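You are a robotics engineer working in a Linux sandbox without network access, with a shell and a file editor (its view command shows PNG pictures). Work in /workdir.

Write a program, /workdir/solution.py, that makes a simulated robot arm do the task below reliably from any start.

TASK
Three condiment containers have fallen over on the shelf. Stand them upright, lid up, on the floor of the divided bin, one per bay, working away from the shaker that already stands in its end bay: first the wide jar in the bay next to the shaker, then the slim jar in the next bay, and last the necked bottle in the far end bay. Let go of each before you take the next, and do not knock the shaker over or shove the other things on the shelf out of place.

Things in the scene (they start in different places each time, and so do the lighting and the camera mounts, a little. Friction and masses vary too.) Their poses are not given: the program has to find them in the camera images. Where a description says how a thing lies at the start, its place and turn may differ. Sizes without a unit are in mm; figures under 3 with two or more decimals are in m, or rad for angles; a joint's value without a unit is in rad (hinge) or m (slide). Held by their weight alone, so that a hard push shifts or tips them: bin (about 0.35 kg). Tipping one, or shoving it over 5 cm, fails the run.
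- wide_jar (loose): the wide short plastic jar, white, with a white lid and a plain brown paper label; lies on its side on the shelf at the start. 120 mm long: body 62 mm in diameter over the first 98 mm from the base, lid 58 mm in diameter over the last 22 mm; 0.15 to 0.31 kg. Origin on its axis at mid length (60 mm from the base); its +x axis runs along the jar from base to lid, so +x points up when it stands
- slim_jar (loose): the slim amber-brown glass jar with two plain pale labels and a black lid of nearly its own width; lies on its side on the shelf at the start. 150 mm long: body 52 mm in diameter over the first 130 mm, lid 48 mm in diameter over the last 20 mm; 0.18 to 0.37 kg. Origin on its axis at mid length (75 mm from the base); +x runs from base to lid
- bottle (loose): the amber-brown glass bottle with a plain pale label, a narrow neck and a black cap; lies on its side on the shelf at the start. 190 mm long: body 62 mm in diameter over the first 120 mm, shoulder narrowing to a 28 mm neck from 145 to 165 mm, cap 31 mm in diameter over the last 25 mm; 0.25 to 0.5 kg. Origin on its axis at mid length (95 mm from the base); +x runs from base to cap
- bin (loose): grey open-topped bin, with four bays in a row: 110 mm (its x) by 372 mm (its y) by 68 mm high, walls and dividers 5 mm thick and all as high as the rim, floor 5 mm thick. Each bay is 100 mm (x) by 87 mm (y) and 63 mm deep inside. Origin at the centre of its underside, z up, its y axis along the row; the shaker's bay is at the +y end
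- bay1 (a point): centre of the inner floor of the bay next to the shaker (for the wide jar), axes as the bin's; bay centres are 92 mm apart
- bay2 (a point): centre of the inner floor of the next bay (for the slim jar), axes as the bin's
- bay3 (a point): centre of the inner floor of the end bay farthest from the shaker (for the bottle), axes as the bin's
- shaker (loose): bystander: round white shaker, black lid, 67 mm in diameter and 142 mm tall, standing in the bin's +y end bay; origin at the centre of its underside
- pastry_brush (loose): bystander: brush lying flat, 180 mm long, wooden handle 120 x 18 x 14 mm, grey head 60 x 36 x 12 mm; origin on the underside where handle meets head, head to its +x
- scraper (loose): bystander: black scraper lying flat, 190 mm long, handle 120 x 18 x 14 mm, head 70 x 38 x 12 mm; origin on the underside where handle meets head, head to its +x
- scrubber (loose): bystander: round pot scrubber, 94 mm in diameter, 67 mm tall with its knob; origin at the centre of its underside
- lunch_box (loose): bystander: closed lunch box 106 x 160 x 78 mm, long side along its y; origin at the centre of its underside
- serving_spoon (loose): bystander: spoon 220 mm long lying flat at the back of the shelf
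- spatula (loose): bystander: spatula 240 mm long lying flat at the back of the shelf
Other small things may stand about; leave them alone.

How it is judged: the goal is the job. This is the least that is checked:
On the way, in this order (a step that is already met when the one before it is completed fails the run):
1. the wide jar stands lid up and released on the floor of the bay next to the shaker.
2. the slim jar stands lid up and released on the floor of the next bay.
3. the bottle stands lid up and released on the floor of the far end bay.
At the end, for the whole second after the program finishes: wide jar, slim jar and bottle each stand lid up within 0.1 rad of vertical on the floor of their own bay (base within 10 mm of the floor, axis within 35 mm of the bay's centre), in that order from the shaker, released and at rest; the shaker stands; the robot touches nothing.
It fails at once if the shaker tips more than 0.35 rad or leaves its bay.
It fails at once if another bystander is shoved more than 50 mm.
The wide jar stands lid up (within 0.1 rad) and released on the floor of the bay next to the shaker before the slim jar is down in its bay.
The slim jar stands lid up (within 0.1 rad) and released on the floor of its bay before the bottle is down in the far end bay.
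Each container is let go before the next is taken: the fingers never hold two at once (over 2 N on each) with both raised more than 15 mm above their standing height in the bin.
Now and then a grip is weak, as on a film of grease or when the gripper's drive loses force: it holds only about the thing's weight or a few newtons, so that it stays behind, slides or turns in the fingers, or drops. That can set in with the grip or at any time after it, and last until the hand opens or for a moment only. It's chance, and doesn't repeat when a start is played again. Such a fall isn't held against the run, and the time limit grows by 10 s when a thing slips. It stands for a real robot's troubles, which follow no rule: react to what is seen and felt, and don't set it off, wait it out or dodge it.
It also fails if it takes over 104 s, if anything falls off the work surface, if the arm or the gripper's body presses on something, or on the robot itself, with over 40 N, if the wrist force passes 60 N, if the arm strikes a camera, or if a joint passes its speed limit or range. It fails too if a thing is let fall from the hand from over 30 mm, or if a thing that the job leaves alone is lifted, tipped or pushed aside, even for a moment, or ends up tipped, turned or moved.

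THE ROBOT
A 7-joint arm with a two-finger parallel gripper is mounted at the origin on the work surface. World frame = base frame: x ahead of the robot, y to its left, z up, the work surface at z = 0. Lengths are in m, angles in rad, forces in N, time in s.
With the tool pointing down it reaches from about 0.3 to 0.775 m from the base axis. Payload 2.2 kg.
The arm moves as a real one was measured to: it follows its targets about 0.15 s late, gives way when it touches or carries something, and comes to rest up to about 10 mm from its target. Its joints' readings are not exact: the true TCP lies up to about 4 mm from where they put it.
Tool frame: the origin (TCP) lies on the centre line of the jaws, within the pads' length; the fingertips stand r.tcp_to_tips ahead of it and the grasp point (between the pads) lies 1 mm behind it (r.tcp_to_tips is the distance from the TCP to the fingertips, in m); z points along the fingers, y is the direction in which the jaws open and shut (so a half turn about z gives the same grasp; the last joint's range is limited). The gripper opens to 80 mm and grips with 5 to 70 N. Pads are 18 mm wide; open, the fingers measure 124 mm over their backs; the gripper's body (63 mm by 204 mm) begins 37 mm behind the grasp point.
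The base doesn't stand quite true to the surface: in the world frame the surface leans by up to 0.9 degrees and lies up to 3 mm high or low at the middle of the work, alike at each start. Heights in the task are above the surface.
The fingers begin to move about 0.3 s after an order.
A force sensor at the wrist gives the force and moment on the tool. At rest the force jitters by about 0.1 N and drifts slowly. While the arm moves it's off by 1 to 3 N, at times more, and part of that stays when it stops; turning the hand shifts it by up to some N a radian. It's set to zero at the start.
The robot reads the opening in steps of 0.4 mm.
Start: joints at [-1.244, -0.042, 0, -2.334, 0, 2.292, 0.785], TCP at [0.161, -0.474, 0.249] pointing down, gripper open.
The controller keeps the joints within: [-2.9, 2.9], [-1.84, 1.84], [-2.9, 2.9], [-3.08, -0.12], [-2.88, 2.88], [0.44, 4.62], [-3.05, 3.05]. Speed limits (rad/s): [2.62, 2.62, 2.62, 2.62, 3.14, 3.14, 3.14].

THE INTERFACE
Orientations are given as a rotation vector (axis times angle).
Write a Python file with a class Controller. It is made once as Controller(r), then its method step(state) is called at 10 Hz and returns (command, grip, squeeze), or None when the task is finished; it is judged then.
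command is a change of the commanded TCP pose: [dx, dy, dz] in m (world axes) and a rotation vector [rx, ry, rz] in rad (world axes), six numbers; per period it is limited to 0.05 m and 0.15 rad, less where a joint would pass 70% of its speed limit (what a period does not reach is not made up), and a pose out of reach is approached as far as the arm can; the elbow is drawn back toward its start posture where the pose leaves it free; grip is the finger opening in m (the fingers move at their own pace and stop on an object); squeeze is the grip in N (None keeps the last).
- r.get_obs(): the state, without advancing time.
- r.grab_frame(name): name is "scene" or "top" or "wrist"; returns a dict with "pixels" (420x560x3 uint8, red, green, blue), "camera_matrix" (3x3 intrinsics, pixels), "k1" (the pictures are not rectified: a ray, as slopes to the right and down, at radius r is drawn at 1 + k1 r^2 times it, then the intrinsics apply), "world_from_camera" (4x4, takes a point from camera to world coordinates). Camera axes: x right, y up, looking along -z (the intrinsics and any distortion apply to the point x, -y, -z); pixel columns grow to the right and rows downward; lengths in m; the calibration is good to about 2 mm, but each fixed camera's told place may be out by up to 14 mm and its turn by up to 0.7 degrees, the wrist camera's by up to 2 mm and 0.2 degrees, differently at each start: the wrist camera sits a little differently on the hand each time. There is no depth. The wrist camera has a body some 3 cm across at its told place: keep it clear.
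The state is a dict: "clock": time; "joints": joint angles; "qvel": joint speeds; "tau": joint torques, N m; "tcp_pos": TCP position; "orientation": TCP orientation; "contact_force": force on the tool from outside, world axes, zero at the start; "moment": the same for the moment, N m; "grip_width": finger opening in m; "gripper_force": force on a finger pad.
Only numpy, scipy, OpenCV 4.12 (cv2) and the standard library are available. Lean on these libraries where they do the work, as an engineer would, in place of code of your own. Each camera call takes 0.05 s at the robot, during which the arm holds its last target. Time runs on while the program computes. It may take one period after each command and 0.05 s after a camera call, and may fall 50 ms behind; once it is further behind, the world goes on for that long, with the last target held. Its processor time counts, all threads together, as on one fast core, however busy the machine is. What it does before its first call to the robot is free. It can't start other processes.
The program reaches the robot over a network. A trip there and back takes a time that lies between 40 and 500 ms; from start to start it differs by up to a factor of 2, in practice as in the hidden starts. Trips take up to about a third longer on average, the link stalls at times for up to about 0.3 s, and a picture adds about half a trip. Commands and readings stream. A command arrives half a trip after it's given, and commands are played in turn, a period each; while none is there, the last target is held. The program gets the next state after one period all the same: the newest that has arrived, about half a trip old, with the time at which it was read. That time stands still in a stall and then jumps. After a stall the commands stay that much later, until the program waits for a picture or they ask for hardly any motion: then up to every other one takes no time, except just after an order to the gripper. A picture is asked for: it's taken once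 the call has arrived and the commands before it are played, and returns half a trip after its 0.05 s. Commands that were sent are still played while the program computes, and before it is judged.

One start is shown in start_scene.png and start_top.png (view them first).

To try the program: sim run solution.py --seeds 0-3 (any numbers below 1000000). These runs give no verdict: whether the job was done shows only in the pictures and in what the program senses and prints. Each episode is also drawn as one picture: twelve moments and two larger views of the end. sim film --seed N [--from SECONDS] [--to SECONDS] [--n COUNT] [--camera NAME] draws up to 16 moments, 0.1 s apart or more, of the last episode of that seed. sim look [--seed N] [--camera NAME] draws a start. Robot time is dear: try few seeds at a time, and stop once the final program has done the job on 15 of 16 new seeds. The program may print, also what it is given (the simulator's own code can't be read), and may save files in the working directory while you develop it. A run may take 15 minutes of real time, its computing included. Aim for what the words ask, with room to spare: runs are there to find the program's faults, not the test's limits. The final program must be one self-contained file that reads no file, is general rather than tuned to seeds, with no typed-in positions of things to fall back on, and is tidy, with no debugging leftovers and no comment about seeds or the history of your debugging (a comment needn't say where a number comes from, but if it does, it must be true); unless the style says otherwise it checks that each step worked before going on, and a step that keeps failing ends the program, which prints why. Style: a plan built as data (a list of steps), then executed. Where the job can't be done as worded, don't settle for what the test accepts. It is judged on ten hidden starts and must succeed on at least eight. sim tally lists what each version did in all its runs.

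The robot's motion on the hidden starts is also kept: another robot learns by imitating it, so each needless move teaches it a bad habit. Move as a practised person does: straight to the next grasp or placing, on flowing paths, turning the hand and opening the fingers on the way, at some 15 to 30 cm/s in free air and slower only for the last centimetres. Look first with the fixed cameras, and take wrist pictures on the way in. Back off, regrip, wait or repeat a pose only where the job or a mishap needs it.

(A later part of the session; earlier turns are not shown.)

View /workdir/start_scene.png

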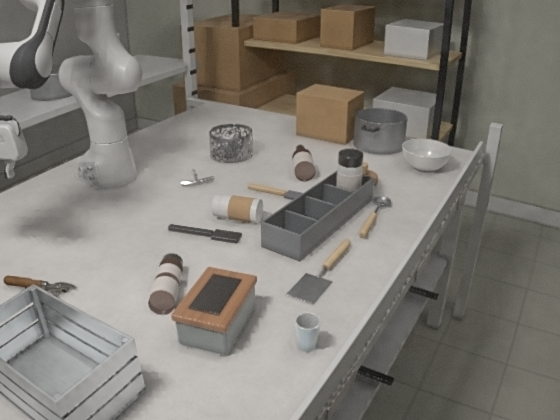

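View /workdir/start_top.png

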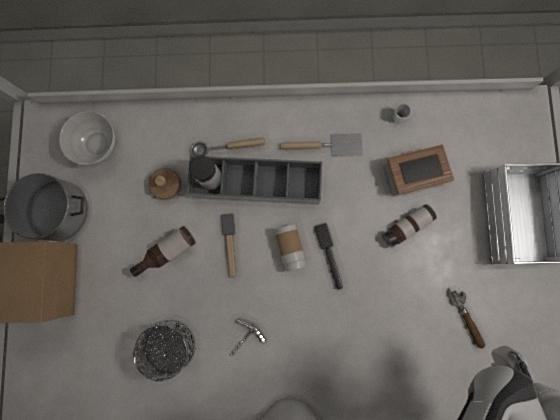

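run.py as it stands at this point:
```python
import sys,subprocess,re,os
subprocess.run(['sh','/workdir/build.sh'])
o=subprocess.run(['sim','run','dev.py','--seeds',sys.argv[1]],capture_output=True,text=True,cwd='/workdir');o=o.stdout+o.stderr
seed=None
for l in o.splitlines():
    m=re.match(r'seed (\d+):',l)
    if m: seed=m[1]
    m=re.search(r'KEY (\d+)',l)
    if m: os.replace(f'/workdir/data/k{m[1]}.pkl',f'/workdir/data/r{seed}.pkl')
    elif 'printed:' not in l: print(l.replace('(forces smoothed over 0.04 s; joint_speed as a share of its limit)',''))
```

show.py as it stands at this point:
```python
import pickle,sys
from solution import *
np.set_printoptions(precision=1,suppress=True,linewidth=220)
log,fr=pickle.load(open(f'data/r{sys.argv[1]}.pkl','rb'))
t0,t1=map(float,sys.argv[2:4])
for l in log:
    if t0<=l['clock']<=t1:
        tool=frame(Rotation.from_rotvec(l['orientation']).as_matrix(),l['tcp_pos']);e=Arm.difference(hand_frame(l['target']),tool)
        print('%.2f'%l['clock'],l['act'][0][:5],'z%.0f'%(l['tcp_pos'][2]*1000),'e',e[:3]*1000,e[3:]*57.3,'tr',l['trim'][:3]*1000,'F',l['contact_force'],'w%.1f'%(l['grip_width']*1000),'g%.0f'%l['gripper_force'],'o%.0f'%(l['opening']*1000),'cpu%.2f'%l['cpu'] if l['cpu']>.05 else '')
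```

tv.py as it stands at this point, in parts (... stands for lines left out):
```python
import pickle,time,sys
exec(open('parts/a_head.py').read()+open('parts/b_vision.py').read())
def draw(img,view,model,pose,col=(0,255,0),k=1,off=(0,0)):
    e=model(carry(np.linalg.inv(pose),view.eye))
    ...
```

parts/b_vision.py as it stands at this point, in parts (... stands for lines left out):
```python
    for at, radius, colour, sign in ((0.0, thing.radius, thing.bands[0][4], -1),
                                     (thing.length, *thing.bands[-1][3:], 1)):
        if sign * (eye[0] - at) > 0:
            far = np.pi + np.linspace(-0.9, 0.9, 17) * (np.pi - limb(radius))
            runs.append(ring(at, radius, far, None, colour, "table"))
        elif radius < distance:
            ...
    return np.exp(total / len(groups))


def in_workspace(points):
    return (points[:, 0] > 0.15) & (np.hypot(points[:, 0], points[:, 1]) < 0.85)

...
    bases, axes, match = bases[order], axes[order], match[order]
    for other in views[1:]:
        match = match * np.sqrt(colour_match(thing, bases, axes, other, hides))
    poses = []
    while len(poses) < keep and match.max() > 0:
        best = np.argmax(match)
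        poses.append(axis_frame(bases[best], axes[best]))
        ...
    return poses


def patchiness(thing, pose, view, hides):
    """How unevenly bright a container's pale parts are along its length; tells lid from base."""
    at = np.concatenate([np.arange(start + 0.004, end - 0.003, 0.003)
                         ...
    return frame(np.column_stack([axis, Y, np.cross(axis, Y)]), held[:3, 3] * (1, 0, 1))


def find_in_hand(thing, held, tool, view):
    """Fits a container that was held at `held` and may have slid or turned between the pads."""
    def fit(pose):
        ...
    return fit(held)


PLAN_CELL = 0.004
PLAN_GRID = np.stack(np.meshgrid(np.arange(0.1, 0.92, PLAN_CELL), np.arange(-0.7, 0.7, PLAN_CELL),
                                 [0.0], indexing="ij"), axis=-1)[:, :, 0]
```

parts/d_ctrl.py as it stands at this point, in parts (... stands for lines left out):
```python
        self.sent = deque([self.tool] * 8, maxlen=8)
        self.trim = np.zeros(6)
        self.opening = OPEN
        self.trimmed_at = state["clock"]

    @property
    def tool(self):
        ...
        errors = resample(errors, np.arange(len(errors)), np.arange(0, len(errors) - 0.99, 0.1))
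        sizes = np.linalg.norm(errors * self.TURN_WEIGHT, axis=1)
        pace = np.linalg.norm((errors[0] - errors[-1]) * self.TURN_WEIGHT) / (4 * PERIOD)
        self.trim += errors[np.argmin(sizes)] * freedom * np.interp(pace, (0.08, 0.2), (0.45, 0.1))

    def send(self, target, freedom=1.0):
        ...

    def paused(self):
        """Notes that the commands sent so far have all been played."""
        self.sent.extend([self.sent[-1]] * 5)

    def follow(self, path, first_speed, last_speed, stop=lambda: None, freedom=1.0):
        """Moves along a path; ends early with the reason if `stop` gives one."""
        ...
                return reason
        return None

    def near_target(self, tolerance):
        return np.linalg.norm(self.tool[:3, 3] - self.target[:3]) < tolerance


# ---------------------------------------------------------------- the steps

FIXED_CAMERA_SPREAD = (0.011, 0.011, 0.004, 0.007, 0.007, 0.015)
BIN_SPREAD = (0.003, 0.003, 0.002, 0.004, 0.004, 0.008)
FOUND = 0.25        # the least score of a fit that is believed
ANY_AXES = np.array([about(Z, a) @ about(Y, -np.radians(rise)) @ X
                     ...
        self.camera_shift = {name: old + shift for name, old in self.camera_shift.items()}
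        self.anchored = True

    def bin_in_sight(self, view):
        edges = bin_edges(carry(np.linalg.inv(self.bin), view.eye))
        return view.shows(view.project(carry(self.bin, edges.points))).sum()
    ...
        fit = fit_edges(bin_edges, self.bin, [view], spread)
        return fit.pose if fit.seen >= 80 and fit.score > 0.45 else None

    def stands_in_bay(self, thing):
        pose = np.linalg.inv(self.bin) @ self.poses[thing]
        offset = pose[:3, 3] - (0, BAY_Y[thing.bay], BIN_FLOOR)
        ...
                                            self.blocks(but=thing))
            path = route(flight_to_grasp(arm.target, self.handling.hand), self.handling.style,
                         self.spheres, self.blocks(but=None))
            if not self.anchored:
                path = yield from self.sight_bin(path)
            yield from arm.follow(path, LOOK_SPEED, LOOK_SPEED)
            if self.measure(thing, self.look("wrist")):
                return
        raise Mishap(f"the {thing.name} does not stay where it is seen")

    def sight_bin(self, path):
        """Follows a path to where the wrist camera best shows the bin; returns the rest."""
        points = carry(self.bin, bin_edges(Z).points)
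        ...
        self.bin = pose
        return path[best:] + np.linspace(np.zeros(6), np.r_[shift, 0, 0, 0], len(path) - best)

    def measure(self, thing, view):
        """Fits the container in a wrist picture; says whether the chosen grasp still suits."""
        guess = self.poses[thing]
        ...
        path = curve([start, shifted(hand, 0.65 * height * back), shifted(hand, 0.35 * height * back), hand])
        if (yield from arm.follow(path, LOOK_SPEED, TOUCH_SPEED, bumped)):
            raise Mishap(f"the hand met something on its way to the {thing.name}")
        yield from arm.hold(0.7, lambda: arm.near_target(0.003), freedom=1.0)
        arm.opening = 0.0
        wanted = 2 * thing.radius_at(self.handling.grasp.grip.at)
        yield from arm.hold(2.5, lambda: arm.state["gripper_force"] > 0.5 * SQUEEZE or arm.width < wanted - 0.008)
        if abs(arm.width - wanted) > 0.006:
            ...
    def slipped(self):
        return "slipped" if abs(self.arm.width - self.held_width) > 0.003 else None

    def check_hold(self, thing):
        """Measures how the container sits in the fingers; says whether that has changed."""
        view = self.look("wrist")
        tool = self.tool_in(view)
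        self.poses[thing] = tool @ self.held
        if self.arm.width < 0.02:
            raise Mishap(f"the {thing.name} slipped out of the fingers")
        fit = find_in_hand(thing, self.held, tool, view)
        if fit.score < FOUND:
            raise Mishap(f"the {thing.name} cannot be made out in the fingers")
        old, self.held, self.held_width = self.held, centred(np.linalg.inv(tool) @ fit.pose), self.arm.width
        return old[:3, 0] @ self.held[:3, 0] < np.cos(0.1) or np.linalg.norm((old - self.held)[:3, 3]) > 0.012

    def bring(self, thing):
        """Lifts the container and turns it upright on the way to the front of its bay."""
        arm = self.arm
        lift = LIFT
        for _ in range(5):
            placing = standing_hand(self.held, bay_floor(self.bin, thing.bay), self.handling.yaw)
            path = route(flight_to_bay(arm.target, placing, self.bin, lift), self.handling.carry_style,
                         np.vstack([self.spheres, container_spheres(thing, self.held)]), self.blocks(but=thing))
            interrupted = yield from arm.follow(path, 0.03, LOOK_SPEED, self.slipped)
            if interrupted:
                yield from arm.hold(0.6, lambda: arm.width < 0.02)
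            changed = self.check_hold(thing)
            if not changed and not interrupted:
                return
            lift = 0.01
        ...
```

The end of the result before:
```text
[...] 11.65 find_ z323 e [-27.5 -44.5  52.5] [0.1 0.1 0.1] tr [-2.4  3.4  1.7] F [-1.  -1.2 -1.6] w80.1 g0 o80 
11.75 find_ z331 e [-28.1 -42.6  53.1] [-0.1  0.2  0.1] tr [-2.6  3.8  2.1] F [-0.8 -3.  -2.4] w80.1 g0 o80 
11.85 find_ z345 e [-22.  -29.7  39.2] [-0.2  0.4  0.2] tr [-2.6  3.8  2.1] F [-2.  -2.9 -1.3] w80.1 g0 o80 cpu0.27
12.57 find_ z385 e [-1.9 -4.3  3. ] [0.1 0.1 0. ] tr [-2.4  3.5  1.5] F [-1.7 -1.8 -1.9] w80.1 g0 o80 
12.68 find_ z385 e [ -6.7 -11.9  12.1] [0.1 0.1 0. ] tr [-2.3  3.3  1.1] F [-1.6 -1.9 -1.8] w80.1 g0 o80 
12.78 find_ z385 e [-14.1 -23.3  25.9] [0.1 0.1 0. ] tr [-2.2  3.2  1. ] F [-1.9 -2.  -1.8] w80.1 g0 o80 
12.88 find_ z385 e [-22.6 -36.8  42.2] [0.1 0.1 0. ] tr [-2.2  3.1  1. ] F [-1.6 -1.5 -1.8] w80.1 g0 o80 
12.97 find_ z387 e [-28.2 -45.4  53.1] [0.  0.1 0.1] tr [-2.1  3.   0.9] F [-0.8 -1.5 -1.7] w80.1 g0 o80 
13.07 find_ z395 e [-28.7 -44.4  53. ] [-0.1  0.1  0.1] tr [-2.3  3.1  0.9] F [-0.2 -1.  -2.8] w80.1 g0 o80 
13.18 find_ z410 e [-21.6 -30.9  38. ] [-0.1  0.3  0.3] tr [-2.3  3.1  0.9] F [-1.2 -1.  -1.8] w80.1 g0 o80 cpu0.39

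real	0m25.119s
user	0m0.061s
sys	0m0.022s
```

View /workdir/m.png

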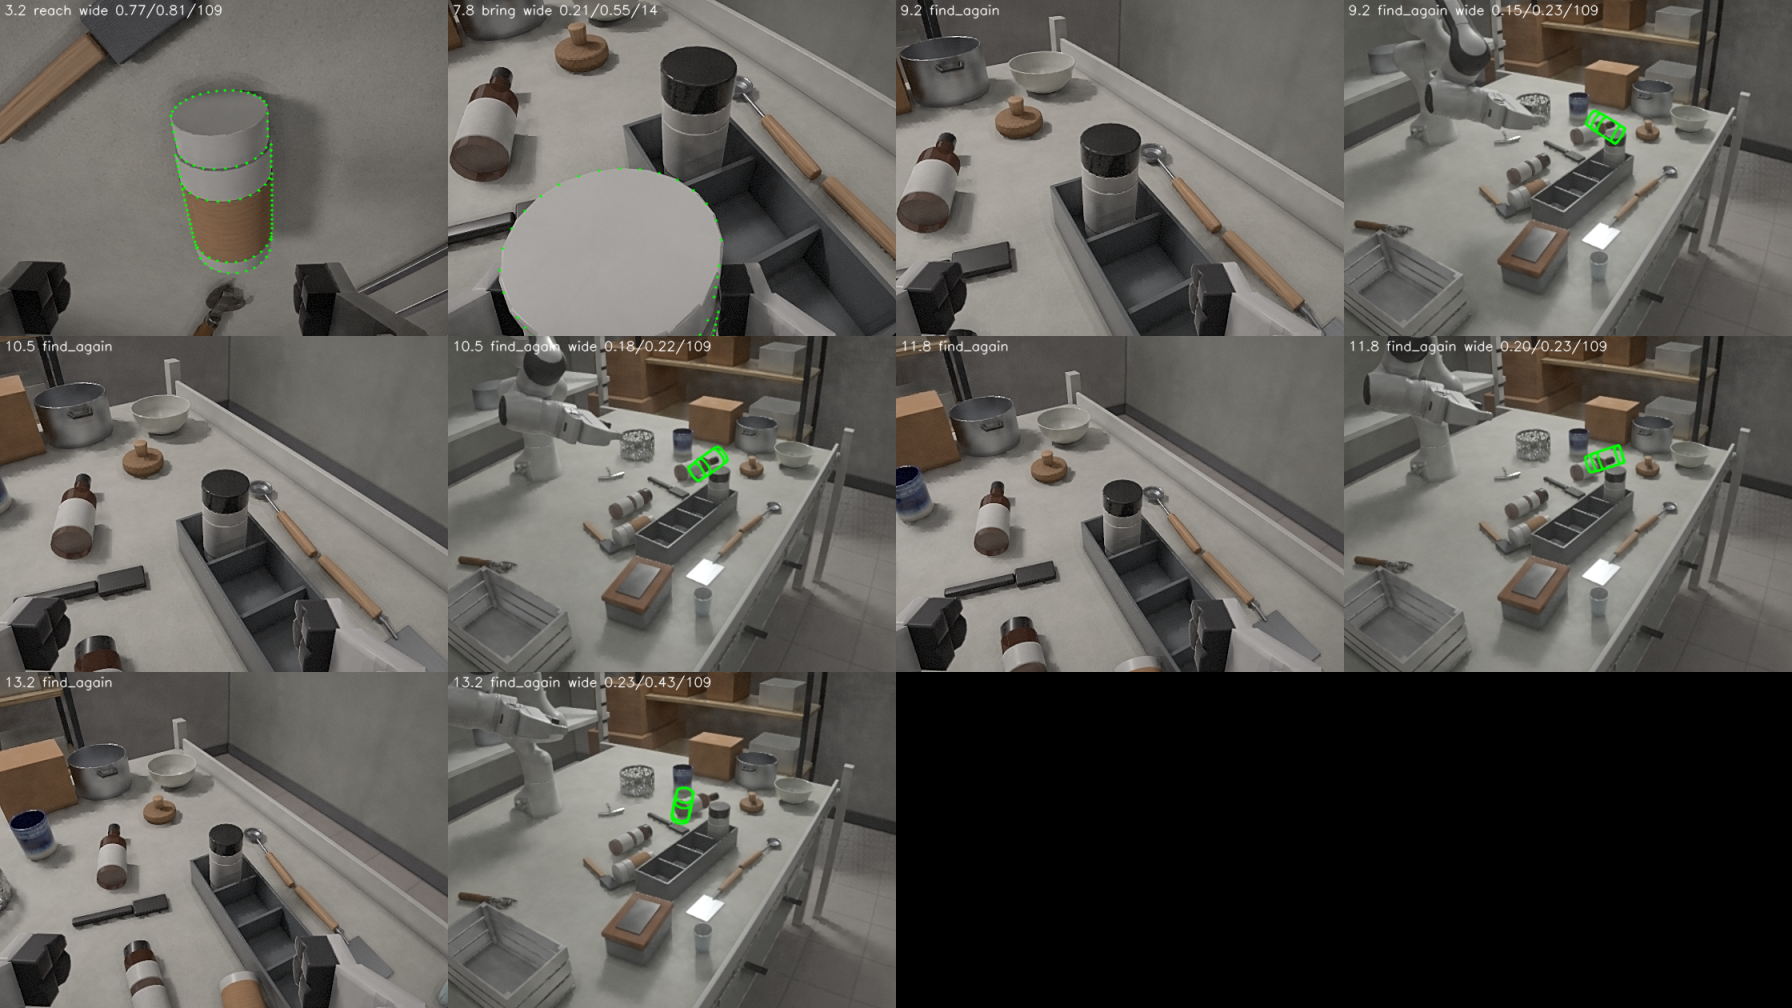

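```bash
cd /workdir; python3 - <<'E'
b=open('parts/b_vision.py').read()
i=b.index('def find_in_hand');j=b.index('PLAN_CELL =')
b=b[:i]+'''def fit_held(thing, held, tool, views, slack=1.0):
    """Fits a container that is about at `held` in the tool frame; it can turn about the pads."""
    spread = np.array([0.002 * slack, 0.0012, 0.002 * slack, 0.005, 0.03 * slack, 0.005])
    return fit_container(thing, tool @ held, views, spread, pivot=np.linalg.inv(held)[:3, 3],
                         axes=tool[:3, :3])


def search_held(thing, tool, wrist, scene, hides):
    """Fits a container that has slid or turned between the pads."""
    turn, at, short = (grid.ravel() for grid in np.meshgrid(
        np.arange(-0.3, np.pi + 0.3, 0.08), np.arange(0.07, thing.length + 0.008, 0.004),
        np.arange(-0.012, 0.013, 0.004)))
    axes = np.column_stack([np.cos(turn), 0 * turn, -np.sin(turn)])
    bases = np.cross(Y, axes) * -short[:, None] - axes * at[:, None]
    match = colour_match(thing, carry(tool, bases), axes @ tool[:3, :3].T, scene, hides)
    fits = []
    for k in best_apart(match, bases, axes, 0.012, 0.2, 6):
        fit = fit_held(thing, centred(axis_frame(bases[k], axes[k])), tool, [scene], slack=2.0)
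        for view in (wrist, scene):
            fit = fit_held(thing, centred(np.linalg.inv(tool) @ fit.pose), tool, [view], slack=1.0)
        fits.append(judge(thing, fit, [scene], hides))
    return max(fits, key=lambda fit: fit.score)


'''+b[j:]
i=b.index('    poses = []\n    while len(poses)');j=b.index('def patchiness')
b=b[:i]+'''    return [axis_frame(bases[k], axes[k]) for k in best_apart(match, bases, axes, 0.035, 0.45, keep)]


'''+b[j:]
b=b.replace('def in_workspace','''def best_apart(match, bases, axes, distance, angle, keep):
    """Indices of the best matching poses, no two of them within both `distance` and `angle`."""
    match, chosen = match.copy(), []
    while len(chosen) < keep and match.max() > 0:
        chosen.append(best := np.argmax(match))
        match[(np.linalg.norm(bases - bases[best], axis=1) < distance)
              & (axes @ axes[best] > np.cos(angle))] = 0
    return chosen


def in_workspace''')
b=b.replace("np.linspace(-0.9, 0.9, 17)","np.linspace(-0.95, 0.95, 17 if np.linalg.norm(eye - at * X) > 0.13 else 45)")
open('parts/b_vision.py','w').write(b)

d=open('parts/d_ctrl.py').read()
d=d.replace('''        self.sent.extend([self.sent[-1]] * 5)''','''        self.sent.extend([self.sent[-1]] * 5)
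        self.trimmed_at = self.state["clock"]''')
d=d.replace('''        self.trim += errors[np.argmin(sizes)] * freedom * np.interp(pace, (0.08, 0.2), (0.45, 0.1))''','''        self.trim += errors[np.argmin(sizes)] * freedom * np.interp(pace, (0.08, 0.18), (0.45, 0.04))
        self.off_track = sizes.min()''').replace("        self.trimmed_at = state[\"clock\"]\n","        self.trimmed_at, self.off_track = state[\"clock\"], 0.0\n")
i=d.index('    def near_target');j=d.index('# ---------------------------------------------------------------- the steps')
d=d[:i].rstrip()+'\n\n\n'+d[j:]
i=d.index('    def bin_in_sight');j=d.index('    def stands_in_bay')
d=d[:i]+'''    def refit_bin(self, view):
        """Corrects the bin's pose from a wrist picture, if that shows enough of it."""
        fit = fit_edges(bin_edges, self.bin, [view], BIN_SPREAD)
        if fit.seen >= 60 and fit.score > 0.45:
            self.bin = fit.pose

'''+d[j:]
i=d.index('            if not self.anchored:\n                path');j=d.index('            yield from arm.follow(path, LOOK_SPEED, LOOK_SPEED)')
d=d[:i]+d[j:]
i=d.index('    def sight_bin');j=d.index('    def measure')
d=d[:i]+d[j:]
d=d.replace("BIN_SPREAD = (0.003, 0.003, 0.002, 0.004, 0.004, 0.008)","BIN_SPREAD = (0.005, 0.005, 0.003, 0.005, 0.005, 0.012)")
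d=d.replace('''        yield from arm.hold(0.7, lambda: arm.near_target(0.003), freedom=1.0)
        arm.opening = 0.0
''','''        if arm.off_track > 0.003:
            yield from arm.hold(0.8, lambda: arm.off_track < 0.003, freedom=1.0)
        arm.opening = 0.0
        yield from arm.hold(0.4, freedom=1.0)
''')
i=d.index('    def check_hold');j=d.index('    def bring')
d=d[:i]+'''    def check_hold(self, thing):
        """Measures how the container sits in the fingers, and the bin beyond it."""
        wrist = self.look("wrist")
        tool = self.tool_in(wrist)
        self.poses[thing] = tool @ self.held
        if self.arm.width < 0.02:
            raise Mishap(f"the {thing.name} slipped out of the fingers")
        fit = fit_held(thing, self.held, tool, [wrist])
        moved = np.linalg.norm(carry(fit.pose, thing.length * X) - carry(self.poses[thing], thing.length * X))
        if fit.score < 0.35 or moved > 0.006 or self.slipped():
            print(f"{self.arm.state['clock']:.1f} s: the {thing.name} has moved in the fingers")
            fit = search_held(thing, tool, wrist, self.look("scene"), self.behind_bin)
            if fit.score < FOUND:
                fit = Fit(tool @ self.held, 0, 0)
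        self.held, self.held_width = centred(np.linalg.inv(tool) @ fit.pose), self.arm.width
        self.poses[thing] = tool @ self.held
        for other, pose in self.poses.items():
            wrist.cover(container_outline(other, pose))
        self.refit_bin(wrist)

'''+d[j:]
d=d.replace('''            changed = self.check_hold(thing)
            if not changed and not interrupted:''','''            self.check_hold(thing)
            if not interrupted and self.poses[thing][2, 0] > np.cos(0.15):''')
open('parts/d_ctrl.py','w').write(d)
E
python3 run.py 0;python3 pics.py 0; python3 show.py 0 3 40 | grep -v -e reach -e bring
```

View /workdir/m.png

```text
seed 0: ran (34.16 s, 0.35 s of it while the program computed)
  peaks : {'wrist_N': 5.0, 'joint_speed': 0.53}
      plan wide jar cost 3.0 (0.35, 0.091, 0.003, 0.0) (0, 0) [ 0.5  -0.33  0.03  0.81 -0.    0.35] yaw 1.0
      plan slim jar cost 2.8 (0.35, 0.116, 0.002, 0.0) (0, 0) [ 0.49 -0.02  0.03  1.47  0.    0.35] yaw 1.0
      plan bottle cost 3.8 (0.35, 0.106, 0.002, 0.0) (0, 0) [ 0.52  0.3   0.04  1.21 -0.    0.35] yaw 1.0
    All three containers stand in their bays.
seed 0 drawn, picture: /workdir/pics/film_29_0.png
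1 run
3.01 grip z174 e [ 19.5  -7.1 -53.9] [-2.3  2.8 12.2] tr [-3.3 -3.3  1.4] F [-3.8 -4.   1.5] w80.1 g0 o80 
3.35 grip z129 e [  0.5  -9.  -24. ] [-2.  -0.6  1.9] tr [ 1.1 -4.2  2.1] F [-3.1 -4.  -0.5] w80.1 g0 o80 
3.47 grip z129 e [ -6.2 -11.3 -44.9] [-2.  -0.5  1.4] tr [ 2.9 -3.6  2.2] F [-2.7 -3.   0.3] w80.1 g0 o80 
3.57 grip z130 e [ -9.1 -13.2 -61.5] [-2.  -0.5  1.1] tr [ 3.5 -3.1  1.8] F [-2.2 -3.1  1.4] w80.1 g0 o80 
3.67 grip z123 e [ -8.4 -11.8 -66.1] [-1.6 -0.7  0.8] tr [ 3.8 -2.2  1.2] F [-2.8 -2.9  1.6] w80.1 g0 o80 
3.77 grip z108 e [ -5.8  -8.7 -57.8] [-1.2 -0.8 -0. ] tr [ 4.5 -2.   1.4] F [-2.2 -3.4  2.3] w80.1 g0 o80 
3.87 grip z87 e [ -2.2  -5.8 -41.2] [-1.2 -0.9 -0.8] tr [ 4.8 -2.   1.4] F [-1.9 -2.7  0. ] w80.1 g0 o80 
3.95 grip z70 e [ -0.5  -4.7 -28.4] [-1.2 -0.9 -1.1] tr [ 5.1 -2.2  1.4] F [-2.7 -2.5 -1. ] w80.1 g0 o80 
4.06 grip z56 e [  0.5  -4.7 -17.6] [-1.3 -0.7 -1.2] tr [ 5.5 -2.5  1.4] F [-2.7 -3.3  0.5] w80.1 g0 o80 
4.17 grip z51 e [ -0.2  -4.4 -15. ] [-1.  -0.5 -1.3] tr [ 6.  -3.   1.5] F [-2.8 -3.7  0.3] w80.1 g0 o80 
4.27 grip z49 e [ -0.5  -3.3 -13.4] [-0.6 -0.4 -1.4] tr [ 6.1 -3.   1.6] F [-2.3 -3.3  1. ] w80.1 g0 o80 
4.37 grip z47 e [ -0.4  -2.2 -11.5] [-0.3 -0.4 -1.4] tr [ 6.1 -2.7  1.5] F [-3.  -2.7  0.5] w80.1 g0 o0 
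4.47 grip z44 e [ 0.1 -1.1 -8.5] [ 0.  -0.3 -1.3] tr [ 6.2 -2.3  1.3] F [-2.7 -2.3  0.1] w80.1 g0 o0 
4.57 grip z41 e [ 0.4 -0.  -5.5] [ 0.3 -0.3 -1.2] tr [ 6.4 -1.9  1.1] F [-2.3 -2.8  0.1] w80.1 g0 o0 
4.67 grip z40 e [ 0.1  0.9 -4.3] [ 0.6 -0.3 -1.1] tr [ 6.3 -1.5  1. ] F [-2.7 -3.6  0.1] w80.1 g0 o0 
4.76 grip z40 e [-0.4  1.1 -4.6] [ 0.8 -0.3 -1. ] tr [ 6.3 -1.5  1. ] F [-2.8 -3.1  0.7] w80.1 g0 o0 
4.84 grip z41 e [-0.8  0.9 -4.9] [ 0.8 -0.2 -0.8] tr [ 6.3 -1.5  1. ] F [-2.6 -2.8  0.9] w79.4 g0 o0 
4.97 grip z41 e [-1.1  0.3 -5. ] [ 0.8 -0.1 -0.4] tr [ 6.3 -1.5  1. ] F [-2.4 -2.8  0.9] w69.2 g0 o0 
7.73 lower z198 e [10.3 28.7 -3.2] [-0.7  0.5 -0.5] tr [3.2 0.5 6.8] F [-1.8 -2.  -2.9] w60.1 g70 o0 
8.12 lower z196 e [25.6 -0.7  0.4] [-2.4  0.9 -1.2] tr [ 2.5 -0.7  5.2] F [-1.8 -1.6 -3.4] w60.1 g70 o0 
8.20 lower z196 e [48.3  2.   3. ] [-2.4  1.  -1.1] tr [ 2.1 -1.   4.4] F [-1.8 -2.  -3.6] w60.1 g70 o0 
8.32 lower z197 e [69.7  4.7  3. ] [-2.3  1.1 -1. ] tr [ 2.2 -0.7  3.8] F [-2.6 -2.3 -4.1] w60.1 g70 o0 
8.42 lower z201 e [79.2  7.  -2.8] [-1.5  1.7 -0.8] tr [2.5 0.2 2.3] F [-3.2 -2.5 -3.5] w60.1 g70 o0 
8.53 lower z207 e [ 71.9   7.3 -14.8] [-0.3  1.9 -0.2] tr [2.8 0.4 0.3] F [-2.3 -1.2 -4.1] w60.1 g70 o0 
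8.61 lower z212 e [ 58.7   4.6 -28.7] [0.3 2.  0.4] tr [ 2.8  0.4 -0.1] F [-2.  -3.7 -4.5] w60.1 g70 o0 
8.70 lower z214 e [ 40.4   0.9 -45.5] [0.6 1.9 0.8] tr [ 2.8  0.2 -0.5] F [-1.3 -3.1 -2. ] w60.1 g70 o0 
8.82 lower z209 e [ 21.4  -2.2 -60.3] [0.7 1.4 0.8] tr [ 2.7  0.  -0.8] F [-0.7 -1.3 -3.8] w60.1 g70 o0 
8.91 lower z199 e [ 12.2  -2.6 -66.4] [0.5 1.  0.8] tr [ 2.9 -0.6 -0.5] F [-0.9 -2.7 -2.7] w60.1 g70 o0 
9.02 lower z183 e [  7.7  -1.4 -61.5] [-0.1  0.2  0.9] tr [ 5.  -0.7  0.2] F [-1.3 -2.2 -2.5] w60.1 g70 o0 
9.12 lower z167 e [  7.3   0.  -52. ] [-0.5 -0.5  1. ] tr [ 6.1 -0.5  0. ] F [-2.3 -3.  -2.4] w60.1 g70 o0 
9.20 lower z151 e [  8.1   0.6 -41.5] [-0.6 -0.8  1.1] tr [ 6.9 -0.3  0.1] F [-1.6 -3.2 -4.4] w60.1 g70 o0 
9.32 lower z132 e [  8.1   0.8 -26. ] [-0.8 -1.   0.9] tr [ 7.5 -0.3  0. ] F [-2.1 -2.2 -5.1] w60.1 g70 o0 
9.42 lower z121 e [  5.7   0.9 -18.4] [-1.  -0.9  0.8] tr [ 8.2 -0.2  0.1] F [-1.8 -2.2 -3.6] w60.1 g70 o0 
9.45 lower z119 e [  4.6   0.8 -19. ] [-1.  -0.9  0.8] tr [ 8.9 -0.   0.4] F [-1.6 -2.  -3.6] w60.1 g70 o0 
9.61 lower z112 e [  0.8   0.4 -11.8] [-1.  -0.5  0.6] tr [ 8.9 -0.   0.4] F [-0.6 -2.3 -2.8] w60.1 g70 o0 
9.70 lower z109 e [-0.2  0.3 -9.4] [-0.9 -0.4  0.5] tr [ 8.9 -0.   0.4] F [-1.5 -2.  -3.6] w60.1 g70 o0 
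9.82 lower z106 e [-1.   0.3 -6.7] [-0.6 -0.3  0.4] tr [ 8.9 -0.   0.4] F [-1.5 -2.  -3.9] w60.1 g70 o0 
9.92 lower z104 e [-1.5  0.3 -4.4] [-0.4 -0.1  0.3] tr [ 8.9 -0.   0.4] F [-1.8 -1.8 -4. ] w60.1 g70 o0 
10.03 lower z103 e [-2.   0.2 -3.1] [-0.4 -0.1  0.2] tr [ 8.9 -0.   0.4] F [-1.8 -1.6 -4.4] w60.1 g70 o0 
10.12 relea z103 e [-2.3  0.4 -3. ] [-0.4 -0.   0.2] tr [ 8.9 -0.   0.4] F [-1.3 -2.2 -3.7] w60.1 g70 o80 
10.22 relea z103 e [-2.6  0.5 -3.2] [-0.3  0.   0.2] tr [ 8.9 -0.   0.4] F [-1.9 -2.1 -3.5] w60.1 g70 o80 
10.31 relea z103 e [-2.6  0.6 -3.2] [-0.3  0.   0.2] tr [ 8.9 -0.   0.4] F [-1.7 -2.3 -3.8] w60.1 g70 o80 
10.43 relea z103 e [-2.6  0.7 -3.1] [-0.3  0.   0.1] tr [ 8.9 -0.   0.4] F [-1.5 -2.1 -3.5] w60.1 g70 o80 
10.49 relea z103 e [-2.6  0.7 -3.1] [-0.2  0.   0.1] tr [ 8.9 -0.   0.4] F [-1.8 -2.3 -3.7] w60.1 g70 o80 
10.62 relea z103 e [-2.5  0.7 -3. ] [-0.2  0.   0.1] tr [ 8.9 -0.   0.4] F [-1.9 -2.4 -2.1] w61.2 g0 o80 
10.72 relea z103 e [-5.4 -2.8  0.9] [-0.2  0.1  0.1] tr [ 7.5  0.3 -1.1] F [-1.6 -2.1 -1.1] w69.2 g0 o80 
10.81 relea z104 e [-10.7 -10.    9.7] [-0.2  0.2  0.1] tr [ 6.5  0.7 -2.2] F [-1.9 -2.4 -1.5] w77.5 g0 o80 
10.91 relea z104 e [-18.1 -21.2  23.5] [-0.1  0.2  0.2] tr [ 5.9  0.9 -2.8] F [-1.4 -2.  -1.7] w79.8 g0 o80 
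11.00 relea z104 e [-26.7 -34.8  40. ] [-0.1  0.2  0.1] tr [ 5.6  1.  -3.1] F [-1.5 -2.  -1.9] w80.1 g0 o80 
11.12 relea z104 e [-33.2 -44.3  52.7] [-0.1  0.2  0.1] tr [ 5.4  1.2 -3.2] F [-2.1 -1.7 -2.1] w80.1 g0 o80 
11.21 relea z105 e [-37.5 -45.3  58.9] [0.2 0.4 0.3] tr [ 4.1  2.7 -3.1] F [-2.1  0.4 -3.6] w80.1 g0 o80 
13.22 grip z161 e [-10.9 -13.9 -44.1] [-11.1   0.1   3.1] tr [-2.7 -2.1  2.1] F [-2.1 -3.   0.5] w80.1 g0 o80 
13.56 grip z130 e [  8.2  -5.6 -29.4] [-1.4 -0.8  1.3] tr [ 1.6 -1.6  1.1] F [-2.5 -4.1 -0.6] w80.1 g0 o80 
13.68 grip z128 e [  6.3  -9.2 -49.1] [-1.1 -0.8  1.5] tr [ 3.4 -0.6  1.3] F [-1.5 -3.9  0.7] w80.1 g0 o80 
13.77 grip z128 e [  5.3 -11.8 -65.8] [-0.9 -0.7  1.4] tr [4.1 0.3 0.9] F [-1.7 -3.8  2.5] w80.1 g0 o80 
13.87 grip z122 e [  5.8 -10.9 -70.5] [-0.2 -0.8  1.2] tr [4.6 1.6 0.7] F [-2.4 -4.2  2.5] w80.1 g0 o80 
13.98 grip z103 e [  6.4  -8.2 -58.6] [ 0.3 -0.8  0.7] tr [5.8 2.1 0.6] F [-2.8 -4.2  3.6] w80.1 g0 o80 
14.07 grip z84 e [  7.1  -6.  -44.2] [ 0.4 -0.9  0.5] tr [6.2 2.2 0.6] F [-1.5 -3.2  2.4] w80.1 g0 o80 
14.18 grip z66 e [  6.3  -4.2 -30. ] [ 0.2 -1.   0.5] tr [6.6 2.2 0.6] F [-2.4 -3.3  0.3] w80.1 g0 o80 
14.28 grip z54 e [  4.3  -3.5 -20.8] [ 0.  -0.9  0.5] tr [7.1 2.3 0.7] F [-1.7 -4.8 -0.1] w80.1 g0 o80 
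14.37 grip z47 e [  2.1  -3.4 -17. ] [-0.  -0.8  0.4] tr [7.3 2.3 0.9] F [-2.  -4.1  0.3] w80.1 g0 o80 
14.47 grip z43 e [  0.5  -2.8 -12.8] [ 0.  -0.6  0.4] tr [7.1 2.3 0.8] F [-1.6 -4.1  0.8] w80.1 g0 o0 
14.57 grip z40 e [ -0.1  -2.2 -10.3] [ 0.1 -0.5  0.3] tr [6.7 2.3 0.9] F [-1.7 -4.3  1. ] w80.1 g0 o0 
14.68 grip z38 e [-0.4 -1.6 -7.8] [ 0.2 -0.3  0.3] tr [6.5 2.3 0.8] F [-1.7 -4.   0.7] w80.1 g0 o0 
14.78 grip z35 e [-0.5 -1.  -5.3] [ 0.2 -0.2  0.2] tr [6.4 2.4 0.7] F [-1.5 -4.3  1.1] w80.1 g0 o0 
14.88 grip z34 e [-0.7 -0.7 -4. ] [ 0.2 -0.1  0.1] tr [6.4 2.4 0.7] F [-1.8 -4.4  0.3] w80.1 g0 o0 
14.96 grip z34 e [-1.1 -0.5 -4. ] [ 0.3  0.  -0. ] tr [6.4 2.4 0.7] F [-1.9 -4.1  1. ] w79.0 g0 o0 
15.07 grip z34 e [-1.7 -0.4 -4.3] [ 0.4  0.2 -0.1] tr [6.4 2.4 0.7] F [-1.9 -4.   0.9] w69.2 g0 o0 
15.18 grip z34 e [-2.  -0.2 -4.4] [ 0.6  0.2 -0.2] tr [6.4 2.4 0.7] F [-1.9 -3.9  1. ] w59.3 g0 o0 
17.84 lower z212 e [ 13.3 -17.7   7.4] [ 1.9 -1.1 -1.1] tr [4.6 2.2 7.1] F [-1.4 -1.2 -4.8] w49.9 g70 o0 
18.19 lower z220 e [28.6 -3.6  2.3] [ 0.6 -0.2  0.2] tr [5.4 2.3 6.4] F [-2.5 -3.4 -4.9] w49.9 g70 o0 
18.30 lower z219 e [51.  -7.3  5.7] [ 0.4 -0.2  0.1] tr [5.8 2.2 6.4] F [-1.2 -2.4 -4.7] w49.9 g70 o0 
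18.38 lower z219 e [ 72.  -11.6   6.1] [ 0.4 -0.2 -0.1] tr [6.  1.6 6.3] F [-2.4 -1.4 -4.4] w49.9 g70 o0 
18.50 lower z223 e [ 79.4 -13.9  -0.3] [ 0.5  0.6 -0.3] tr [5.9 0.7 5. ] F [-3.4 -2.3 -5.3] w49.9 g70 o0 
18.60 lower z229 e [ 74.3 -13.4 -11.2] [ 0.3  1.3 -0.4] tr [6.2 0.4 3.6] F [-4.5 -0.5 -4.7] w49.9 g70 o0 
18.70 lower z234 e [ 57.  -10.9 -26.1] [-0.3  1.9 -0.3] tr [6.2 0.4 3.3] F [-1.  -2.2 -4.3] w49.9 g70 o0 
18.80 lower z236 e [ 35.2  -7.2 -43. ] [-0.9  2.3  0.1] tr [6.2 0.4 3. ] F [-0.9 -0.3 -2.7] w49.9 g70 o0 
18.88 lower z233 e [ 20.2  -4.6 -59.4] [-1.2  2.2  0.3] tr [6.1 0.3 2.7] F [ 0.  -1.  -3.2] w49.9 g70 o0 
19.00 lower z221 e [  7.5  -2.5 -63.9] [-1.6  1.8  0.2] tr [6.2 0.1 2.9] F [-1.1 -3.4 -4.6] w49.9 g70 o0 
19.09 lower z209 e [  3.3  -1.6 -62.5] [-1.8  1.3  0.2] tr [ 7.  -0.3  3.3] F [-1.8 -3.  -5.3] w49.9 g70 o0 
19.19 lower z194 e [  2.4  -1.4 -53.9] [-2.   0.5  0.3] tr [ 7.3 -0.5  3.4] F [-2.6 -1.8 -3.2] w49.9 g70 o0 
19.29 lower z176 e [  3.   -1.8 -40.2] [-1.9 -0.2  0.3] tr [ 7.6 -0.6  3.3] F [-2.8 -2.4 -4.9] w49.9 g70 o0 
19.39 lower z158 e [  3.3  -2.3 -26.3] [-1.7 -0.7  0.3] tr [ 7.9 -0.9  3.4] F [-2.3 -1.8 -6.5] w49.9 g70 o0 
19.49 lower z146 e [  2.   -2.3 -17.3] [-1.4 -0.9  0.2] tr [ 8.2 -1.3  3.5] F [-1.4 -2.3 -5.8] w49.9 g70 o0 
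19.60 lower z139 e [ -0.1  -1.9 -13.7] [-1.2 -0.9  0.1] tr [ 7.8 -1.7  3.6] F [-1.1 -1.6 -5.5] w49.9 g70 o0 
19.70 lower z136 e [ -1.3  -1.3 -10.7] [-0.9 -0.8  0.1] tr [ 7.8 -1.7  3.6] F [-1.5 -2.1 -5.2] w49.9 g70 o0 
19.79 lower z133 e [-1.6 -0.8 -8.3] [-0.7 -0.7  0. ] tr [ 7.8 -1.7  3.6] F [-2.  -1.8 -4.6] w49.9 g70 o0 
19.88 lower z131 e [-1.6 -0.3 -5.9] [-0.5 -0.6  0. ] tr [ 7.8 -1.7  3.6] F [-2.4 -2.6 -5. ] w49.9 g70 o0 
19.99 lower z128 e [-1.4  0.1 -2.5] [-0.3 -0.4 -0. ] tr [ 7.8 -1.7  3.6] F [-1.4 -2.1 -4.8] w49.9 g70 o0 
20.10 lower z126 e [-1.6  0.2 -1.3] [-0.2 -0.3 -0.1] tr [ 7.8 -1.7  3.6] F [-1.8 -2.2 -4.8] w49.9 g70 o0 
20.20 relea z127 e [-1.9  0.3 -1.7] [-0.2 -0.2 -0.1] tr [ 7.8 -1.7  3.6] F [-1.6 -2.3 -4.3] w49.9 g70 o80 
20.30 relea z127 e [-2.2  0.4 -2.3] [-0.1 -0.1 -0.1] tr [ 7.8 -1.7  3.6] F [-1.7 -1.9 -4.3] w49.9 g70 o80 
20.40 relea z128 e [-2.3  0.5 -2.6] [-0.   0.  -0.2] tr [ 7.8 -1.7  3.6] F [-1.9 -2.1 -4.5] w49.9 g70 o80 
20.50 relea z128 e [-2.3  0.5 -2.5] [-0.   0.  -0.2] tr [ 7.8 -1.7  3.6] F [-1.5 -2.1 -4.7] w49.9 g70 o80 
20.59 relea z127 e [-2.3  0.5 -2.3] [ 0.   0.1 -0.2] tr [ 7.8 -1.7  3.6] F [-1.1 -2.2 -4.7] w49.9 g70 o80 
20.70 relea z127 e [-2.4  0.4 -2.3] [-0.   0.1 -0.2] tr [ 7.8 -1.7  3.6] F [-1.5 -2.  -2.8] w52.2 g0 o80 
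20.80 relea z130 e [-5.5 -3.6  0. ] [-0.2  0.4 -0.3] tr [ 6.4 -1.7  1.6] F [-1.6 -2.3 -1.4] w60.9 g0 o80 
20.90 relea z131 e [-10.7 -11.    7.7] [-0.2  0.5 -0.3] tr [ 5.4 -1.6 -0.2] F [-1.5 -2.1 -2. ] w70.7 g0 o80 
21.00 relea z132 e [-18.1 -22.   20.8] [-0.2  0.6 -0.3] tr [ 4.9 -1.3 -1.4] F [-2.  -2.2 -1.6] w78.6 g0 o80 
21.09 relea z132 e [-26.8 -35.   37.1] [-0.2  0.7 -0.3] tr [ 4.5 -1.1 -2. ] F [-1.1 -1.6 -1.9] w79.8 g0 o80 
21.20 relea z132 e [-32.5 -41.6  49. ] [-0.   0.8 -0.2] tr [ 3.7 -0.3 -1.9] F [-1.  -1.5 -1.1] w80.1 g0 o80 
21.29 relea z134 e [-35.1 -40.1  55. ] [0.2 1.  0.1] tr [ 2.5  1.8 -1.2] F [-1.5  0.1 -3. ] w80.1 g0 o80 
23.96 grip z183 e [  2.8  35.3 -60.6] [-12.    3.7   1.4] tr [-2.3 -1.2  0.5] F [ 0.1 -3.8  1. ] w80.1 g0 o80 
24.45 grip z127 e [  2.4  -3.7 -21.4] [-0.8 -1.   1. ] tr [ 0.6 -0.2  3.1] F [-2.5 -4.  -0.3] w80.1 g0 o80 
24.50 grip z128 e [ -1.3  -8.1 -43.3] [-1.  -0.9  1.3] tr [1.7 0.4 4.3] F [-2.1 -4.3 -0.1] w80.1 g0 o80 
24.63 grip z130 e [ -4.1 -11.8 -62.4] [-0.8 -0.8  1.4] tr [1.6 0.8 3.8] F [-2.2 -3.1  1.4] w80.1 g0 o80 
24.74 grip z126 e [ -3.8 -12.7 -69.4] [-0.4 -1.   1.4] tr [1.8 1.2 3.4] F [-3.1 -4.3  1.5] w80.1 g0 o80 
24.86 grip z116 e [ -1.9 -10.7 -66.7] [ 0.5 -1.6  1.3] tr [2.4 1.9 3.5] F [-1.2 -3.1  1.8] w80.1 g0 o80 
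24.96 grip z100 e [  0.1  -7.4 -54.6] [ 1.2 -1.9  1. ] tr [2.8 2.3 3.4] F [-2.4 -2.5  1.2] w80.1 g0 o80 
25.06 grip z79 e [  1.6  -4.2 -37.3] [ 1.5 -2.   0.8] tr [3.2 2.5 3.4] F [-1.4 -3.6 -0.4] w80.1 g0 o80 
25.13 grip z65 e [  2.   -2.6 -27.2] [ 1.5 -2.   0.6] tr [3.7 2.8 3.3] F [-2.6 -4.4 -0.4] w80.1 g0 o80 
25.26 grip z53 e [  0.8  -1.7 -17.8] [ 1.3 -1.6  0.5] tr [3.9 3.2 3.5] F [-1.8 -4.8  0.2] w80.1 g0 o80 
25.36 grip z50 e [ -0.4  -1.4 -15. ] [ 1.3 -1.2  0.4] tr [3.6 3.5 3.7] F [-2.5 -3.6  0.9] w80.1 g0 o80 
25.46 grip z49 e [ -1.   -1.1 -13.6] [ 1.3 -0.8  0.2] tr [3.1 3.7 3.7] F [-2.6 -3.2  0.8] w80.1 g0 o0 
25.56 grip z46 e [ -1.2  -0.5 -11.2] [ 1.2 -0.4  0. ] tr [2.8 3.9 3.7] F [-2.1 -3.4  0.5] w80.1 g0 o0 
25.66 grip z43 e [-1.3  0.1 -8. ] [ 1.2 -0.  -0.1] tr [2.6 4.1 3.7] F [-2.6 -3.2  0.4] w80.1 g0 o0 
25.76 grip z41 e [-1.5  0.5 -6.1] [ 1.1  0.3 -0.3] tr [2.5 4.2 3.5] F [-2.4 -3.4  1.3] w80.1 g0 o0 
25.78 grip z41 e [-1.6  0.5 -5.9] [ 1.1  0.3 -0.3] tr [2.5 4.2 3.5] F [-2.1 -3.2  0.8] w80.1 g0 o0 
25.78 grip z41 e [-1.6  0.5 -5.9] [ 1.1  0.3 -0.3] tr [2.5 4.2 3.5] F [-2.1 -3.2  0.8] w80.1 g0 o0 
26.06 grip z41 e [-1.7 -0.  -5.7] [ 1.1  0.6 -0.1] tr [2.5 4.2 3.5] F [-2.4 -3.8  1.4] w72.2 g0 o0 
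26.16 grip z41 e [-1.5 -0.1 -5.6] [1.1 0.5 0. ] tr [2.5 4.2 3.5] F [-1.7 -3.7  0.2] w62.7 g0 o0 
28.42 lower z177 e [  35.7 -139.    32.6] [ 23.6 -14.7  -3.2] tr [-1.8  6.2  3.1] F [-4.3 -3.7 -2.5] w59.7 g70 o0 
29.14 lower z203 e [29.1 -8.5  8. ] [ 1.2 -1.4 -0.1] tr [3.  5.  5.4] F [-0.6 -3.6 -4.8] w59.7 g70 o0 
29.25 lower z201 e [ 42.6 -15.4  12.1] [ 0.6 -1.1 -0.5] tr [4.1 3.6 7.6] F [-2.  -2.1 -5.1] w59.7 g70 o0 
29.35 lower z204 e [ 62.6 -24.2  11.7] [ 0.7 -0.8 -0.7] tr [3.6 2.  7.8] F [-2.2 -1.4 -3.8] w59.7 g70 o0 
29.45 lower z209 e [ 75.4 -29.4   5.7] [ 1.  -0.  -0.9] tr [4.  0.4 6. ] F [-2.9 -1.4 -3.8] w59.7 g70 o0 
29.53 lower z215 e [ 77.5 -30.3  -4.4] [ 1.1  0.7 -0.8] tr [ 4.2 -0.3  4.4] F [-2.8  0.6 -6.1] w59.7 g70 o0 
29.65 lower z223 e [ 62.9 -25.  -19.5] [ 0.9  1.3 -0.6] tr [ 4.4 -0.5  3.9] F [-2.4 -1.  -5.5] w59.7 g70 o0 
29.75 lower z226 e [ 42.9 -17.9 -35.8] [ 0.4  1.5 -0.3] tr [ 4.3 -0.5  3.6] F [-1.9 -0.  -2.6] w59.7 g70 o0 
29.84 lower z224 e [ 25.  -11.8 -53.2] [-0.1  1.5  0.1] tr [ 4.2 -0.6  3.4] F [-0.9 -1.6 -3.6] w59.7 g70 o0 
29.95 lower z214 e [ 10.1  -7.1 -62.4] [-0.8  1.4  0.3] tr [ 4.1 -0.9  3.4] F [-0.3 -1.2 -5.1] w59.7 g70 o0 
30.05 lower z201 e [  3.9  -4.8 -61.7] [-1.2  1.2  0.1] tr [ 5.1 -1.9  3.5] F [-0.4 -1.8 -4.7] w59.7 g70 o0 
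30.15 lower z185 e [  2.8  -3.3 -53.9] [-1.7  0.5  0.2] tr [ 5.6 -2.4  3.3] F [-2.7 -2.5 -3.3] w59.7 g70 o0 
30.15 lower z185 e [  2.8  -3.3 -59. ] [-1.7  0.5  0.2] tr [ 5.6 -2.4  3.3] F [-2.7 -2.5 -3.3] w59.7 g70 o0 
30.35 lower z149 e [  4.3  -2.6 -27.2] [-2.  -0.6  0.3] tr [ 5.9 -2.6  3.3] F [-1.7 -1.6 -6.7] w59.7 g70 o0 
30.42 lower z140 e [  3.6  -2.3 -22.1] [-2.  -0.7  0.2] tr [ 6.4 -2.8  3.3] F [-1.3 -2.2 -6.3] w59.7 g70 o0 
30.53 lower z135 e [  1.3  -1.2 -20.1] [-2.1 -0.5  0.2] tr [ 6.4 -3.   3.6] F [-1.5 -2.2 -4.1] w59.7 g70 o0 
30.64 lower z133 e [  0.   -0.1 -17.8] [-1.7 -0.5  0.1] tr [ 6.4 -3.   3.6] F [-2.  -2.2 -4.1] w59.7 g70 o0 
30.75 lower z128 e [  0.   -0.2 -13.3] [-1.4 -0.6  0. ] tr [ 6.4 -3.   3.6] F [-2.7 -1.3 -4.1] w59.7 g70 o0 
30.84 lower z124 e [ 0.1 -0.5 -8.8] [-1.2 -0.7 -0. ] tr [ 6.4 -3.   3.6] F [-1.6 -1.7 -4.5] w59.7 g70 o0 
30.93 lower z120 e [-0.1 -0.3 -4.7] [-1.1 -0.6 -0. ] tr [ 6.4 -3.   3.6] F [-1.8 -2.2 -4.1] w59.7 g70 o0 
31.02 lower z117 e [-0.5  0.1 -1.9] [-0.8 -0.5 -0.1] tr [ 6.4 -3.   3.6] F [-1.6 -1.9 -5.2] w59.7 g70 o0 
31.15 relea z116 e [-1.1  0.3 -1.3] [-0.7 -0.3 -0.1] tr [ 6.4 -3.   3.6] F [-1.7 -2.  -4.4] w59.7 g70 o80 
31.25 relea z117 e [-1.4  0.6 -2.1] [-0.5 -0.2 -0.2] tr [ 6.4 -3.   3.6] F [-1.2 -1.8 -4.9] w59.7 g70 o80 
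31.33 relea z118 e [-1.5  0.8 -2.6] [-0.4 -0.  -0.3] tr [ 6.4 -3.   3.6] F [-1.6 -1.8 -4. ] w59.7 g70 o80 
31.44 relea z118 e [-1.5  0.9 -2.6] [-0.4  0.1 -0.3] tr [ 6.4 -3.   3.6] F [-1.7 -2.1 -4. ] w59.7 g70 o80 
31.55 relea z117 e [-1.6  0.9 -2.3] [-0.3  0.1 -0.4] tr [ 6.4 -3.   3.6] F [-1.5 -2.  -4.1] w59.7 g70 o80 
31.64 relea z117 e [-1.6  0.9 -2.1] [-0.3  0.2 -0.4] tr [ 6.4 -3.   3.6] F [-1.8 -1.8 -4.5] w59.7 g70 o80 
31.75 relea z117 e [-1.7  0.9 -2.3] [-0.3  0.3 -0.5] tr [ 6.4 -3.   3.6] F [-2.  -1.4 -2. ] w62.4 g0 o80 
31.82 relea z119 e [-4.5 -3.   0.6] [-0.4  0.5 -0.5] tr [ 5.5 -2.7  1.8] F [-0.9 -1.6 -1.3] w68.0 g0 o80 
31.82 relea z119 e [ -9.3 -10.6   9.7] [-0.4  0.5 -0.5] tr [ 5.5 -2.7  1.8] F [-0.9 -1.6 -1.3] w68.0 g0 o80 
32.05 relea z122 e [-17.1 -21.3  20.9] [-0.3  0.9 -0.6] tr [ 4.7 -2.3 -0.3] F [-1.6 -2.  -1.6] w79.8 g0 o80 
32.14 relea z121 e [-25.9 -35.   37.6] [-0.3  1.  -0.6] tr [ 4.2 -2.2 -1.2] F [-1.8 -2.  -1.4] w80.1 g0 o80 
32.25 relea z121 e [-32.3 -44.7  50.2] [-0.2  1.1 -0.6] tr [ 3.8 -2.  -1.5] F [-1.  -1.3 -2.6] w80.1 g0 o80 
32.36 relea z123 e [-35.3 -46.9  56.7] [-0.2  1.2 -0.5] tr [ 3.2 -1.1 -1.5] F [-1.3 -1.2 -2.7] w80.1 g0 o80 
32.45 confi z126 e [-33.1 -38.   52.8] [0.  1.3 0.1] tr [ 3.2 -1.1 -1.5] F [-1.7 -0.9 -2.1] w80.1 g0 o80
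```

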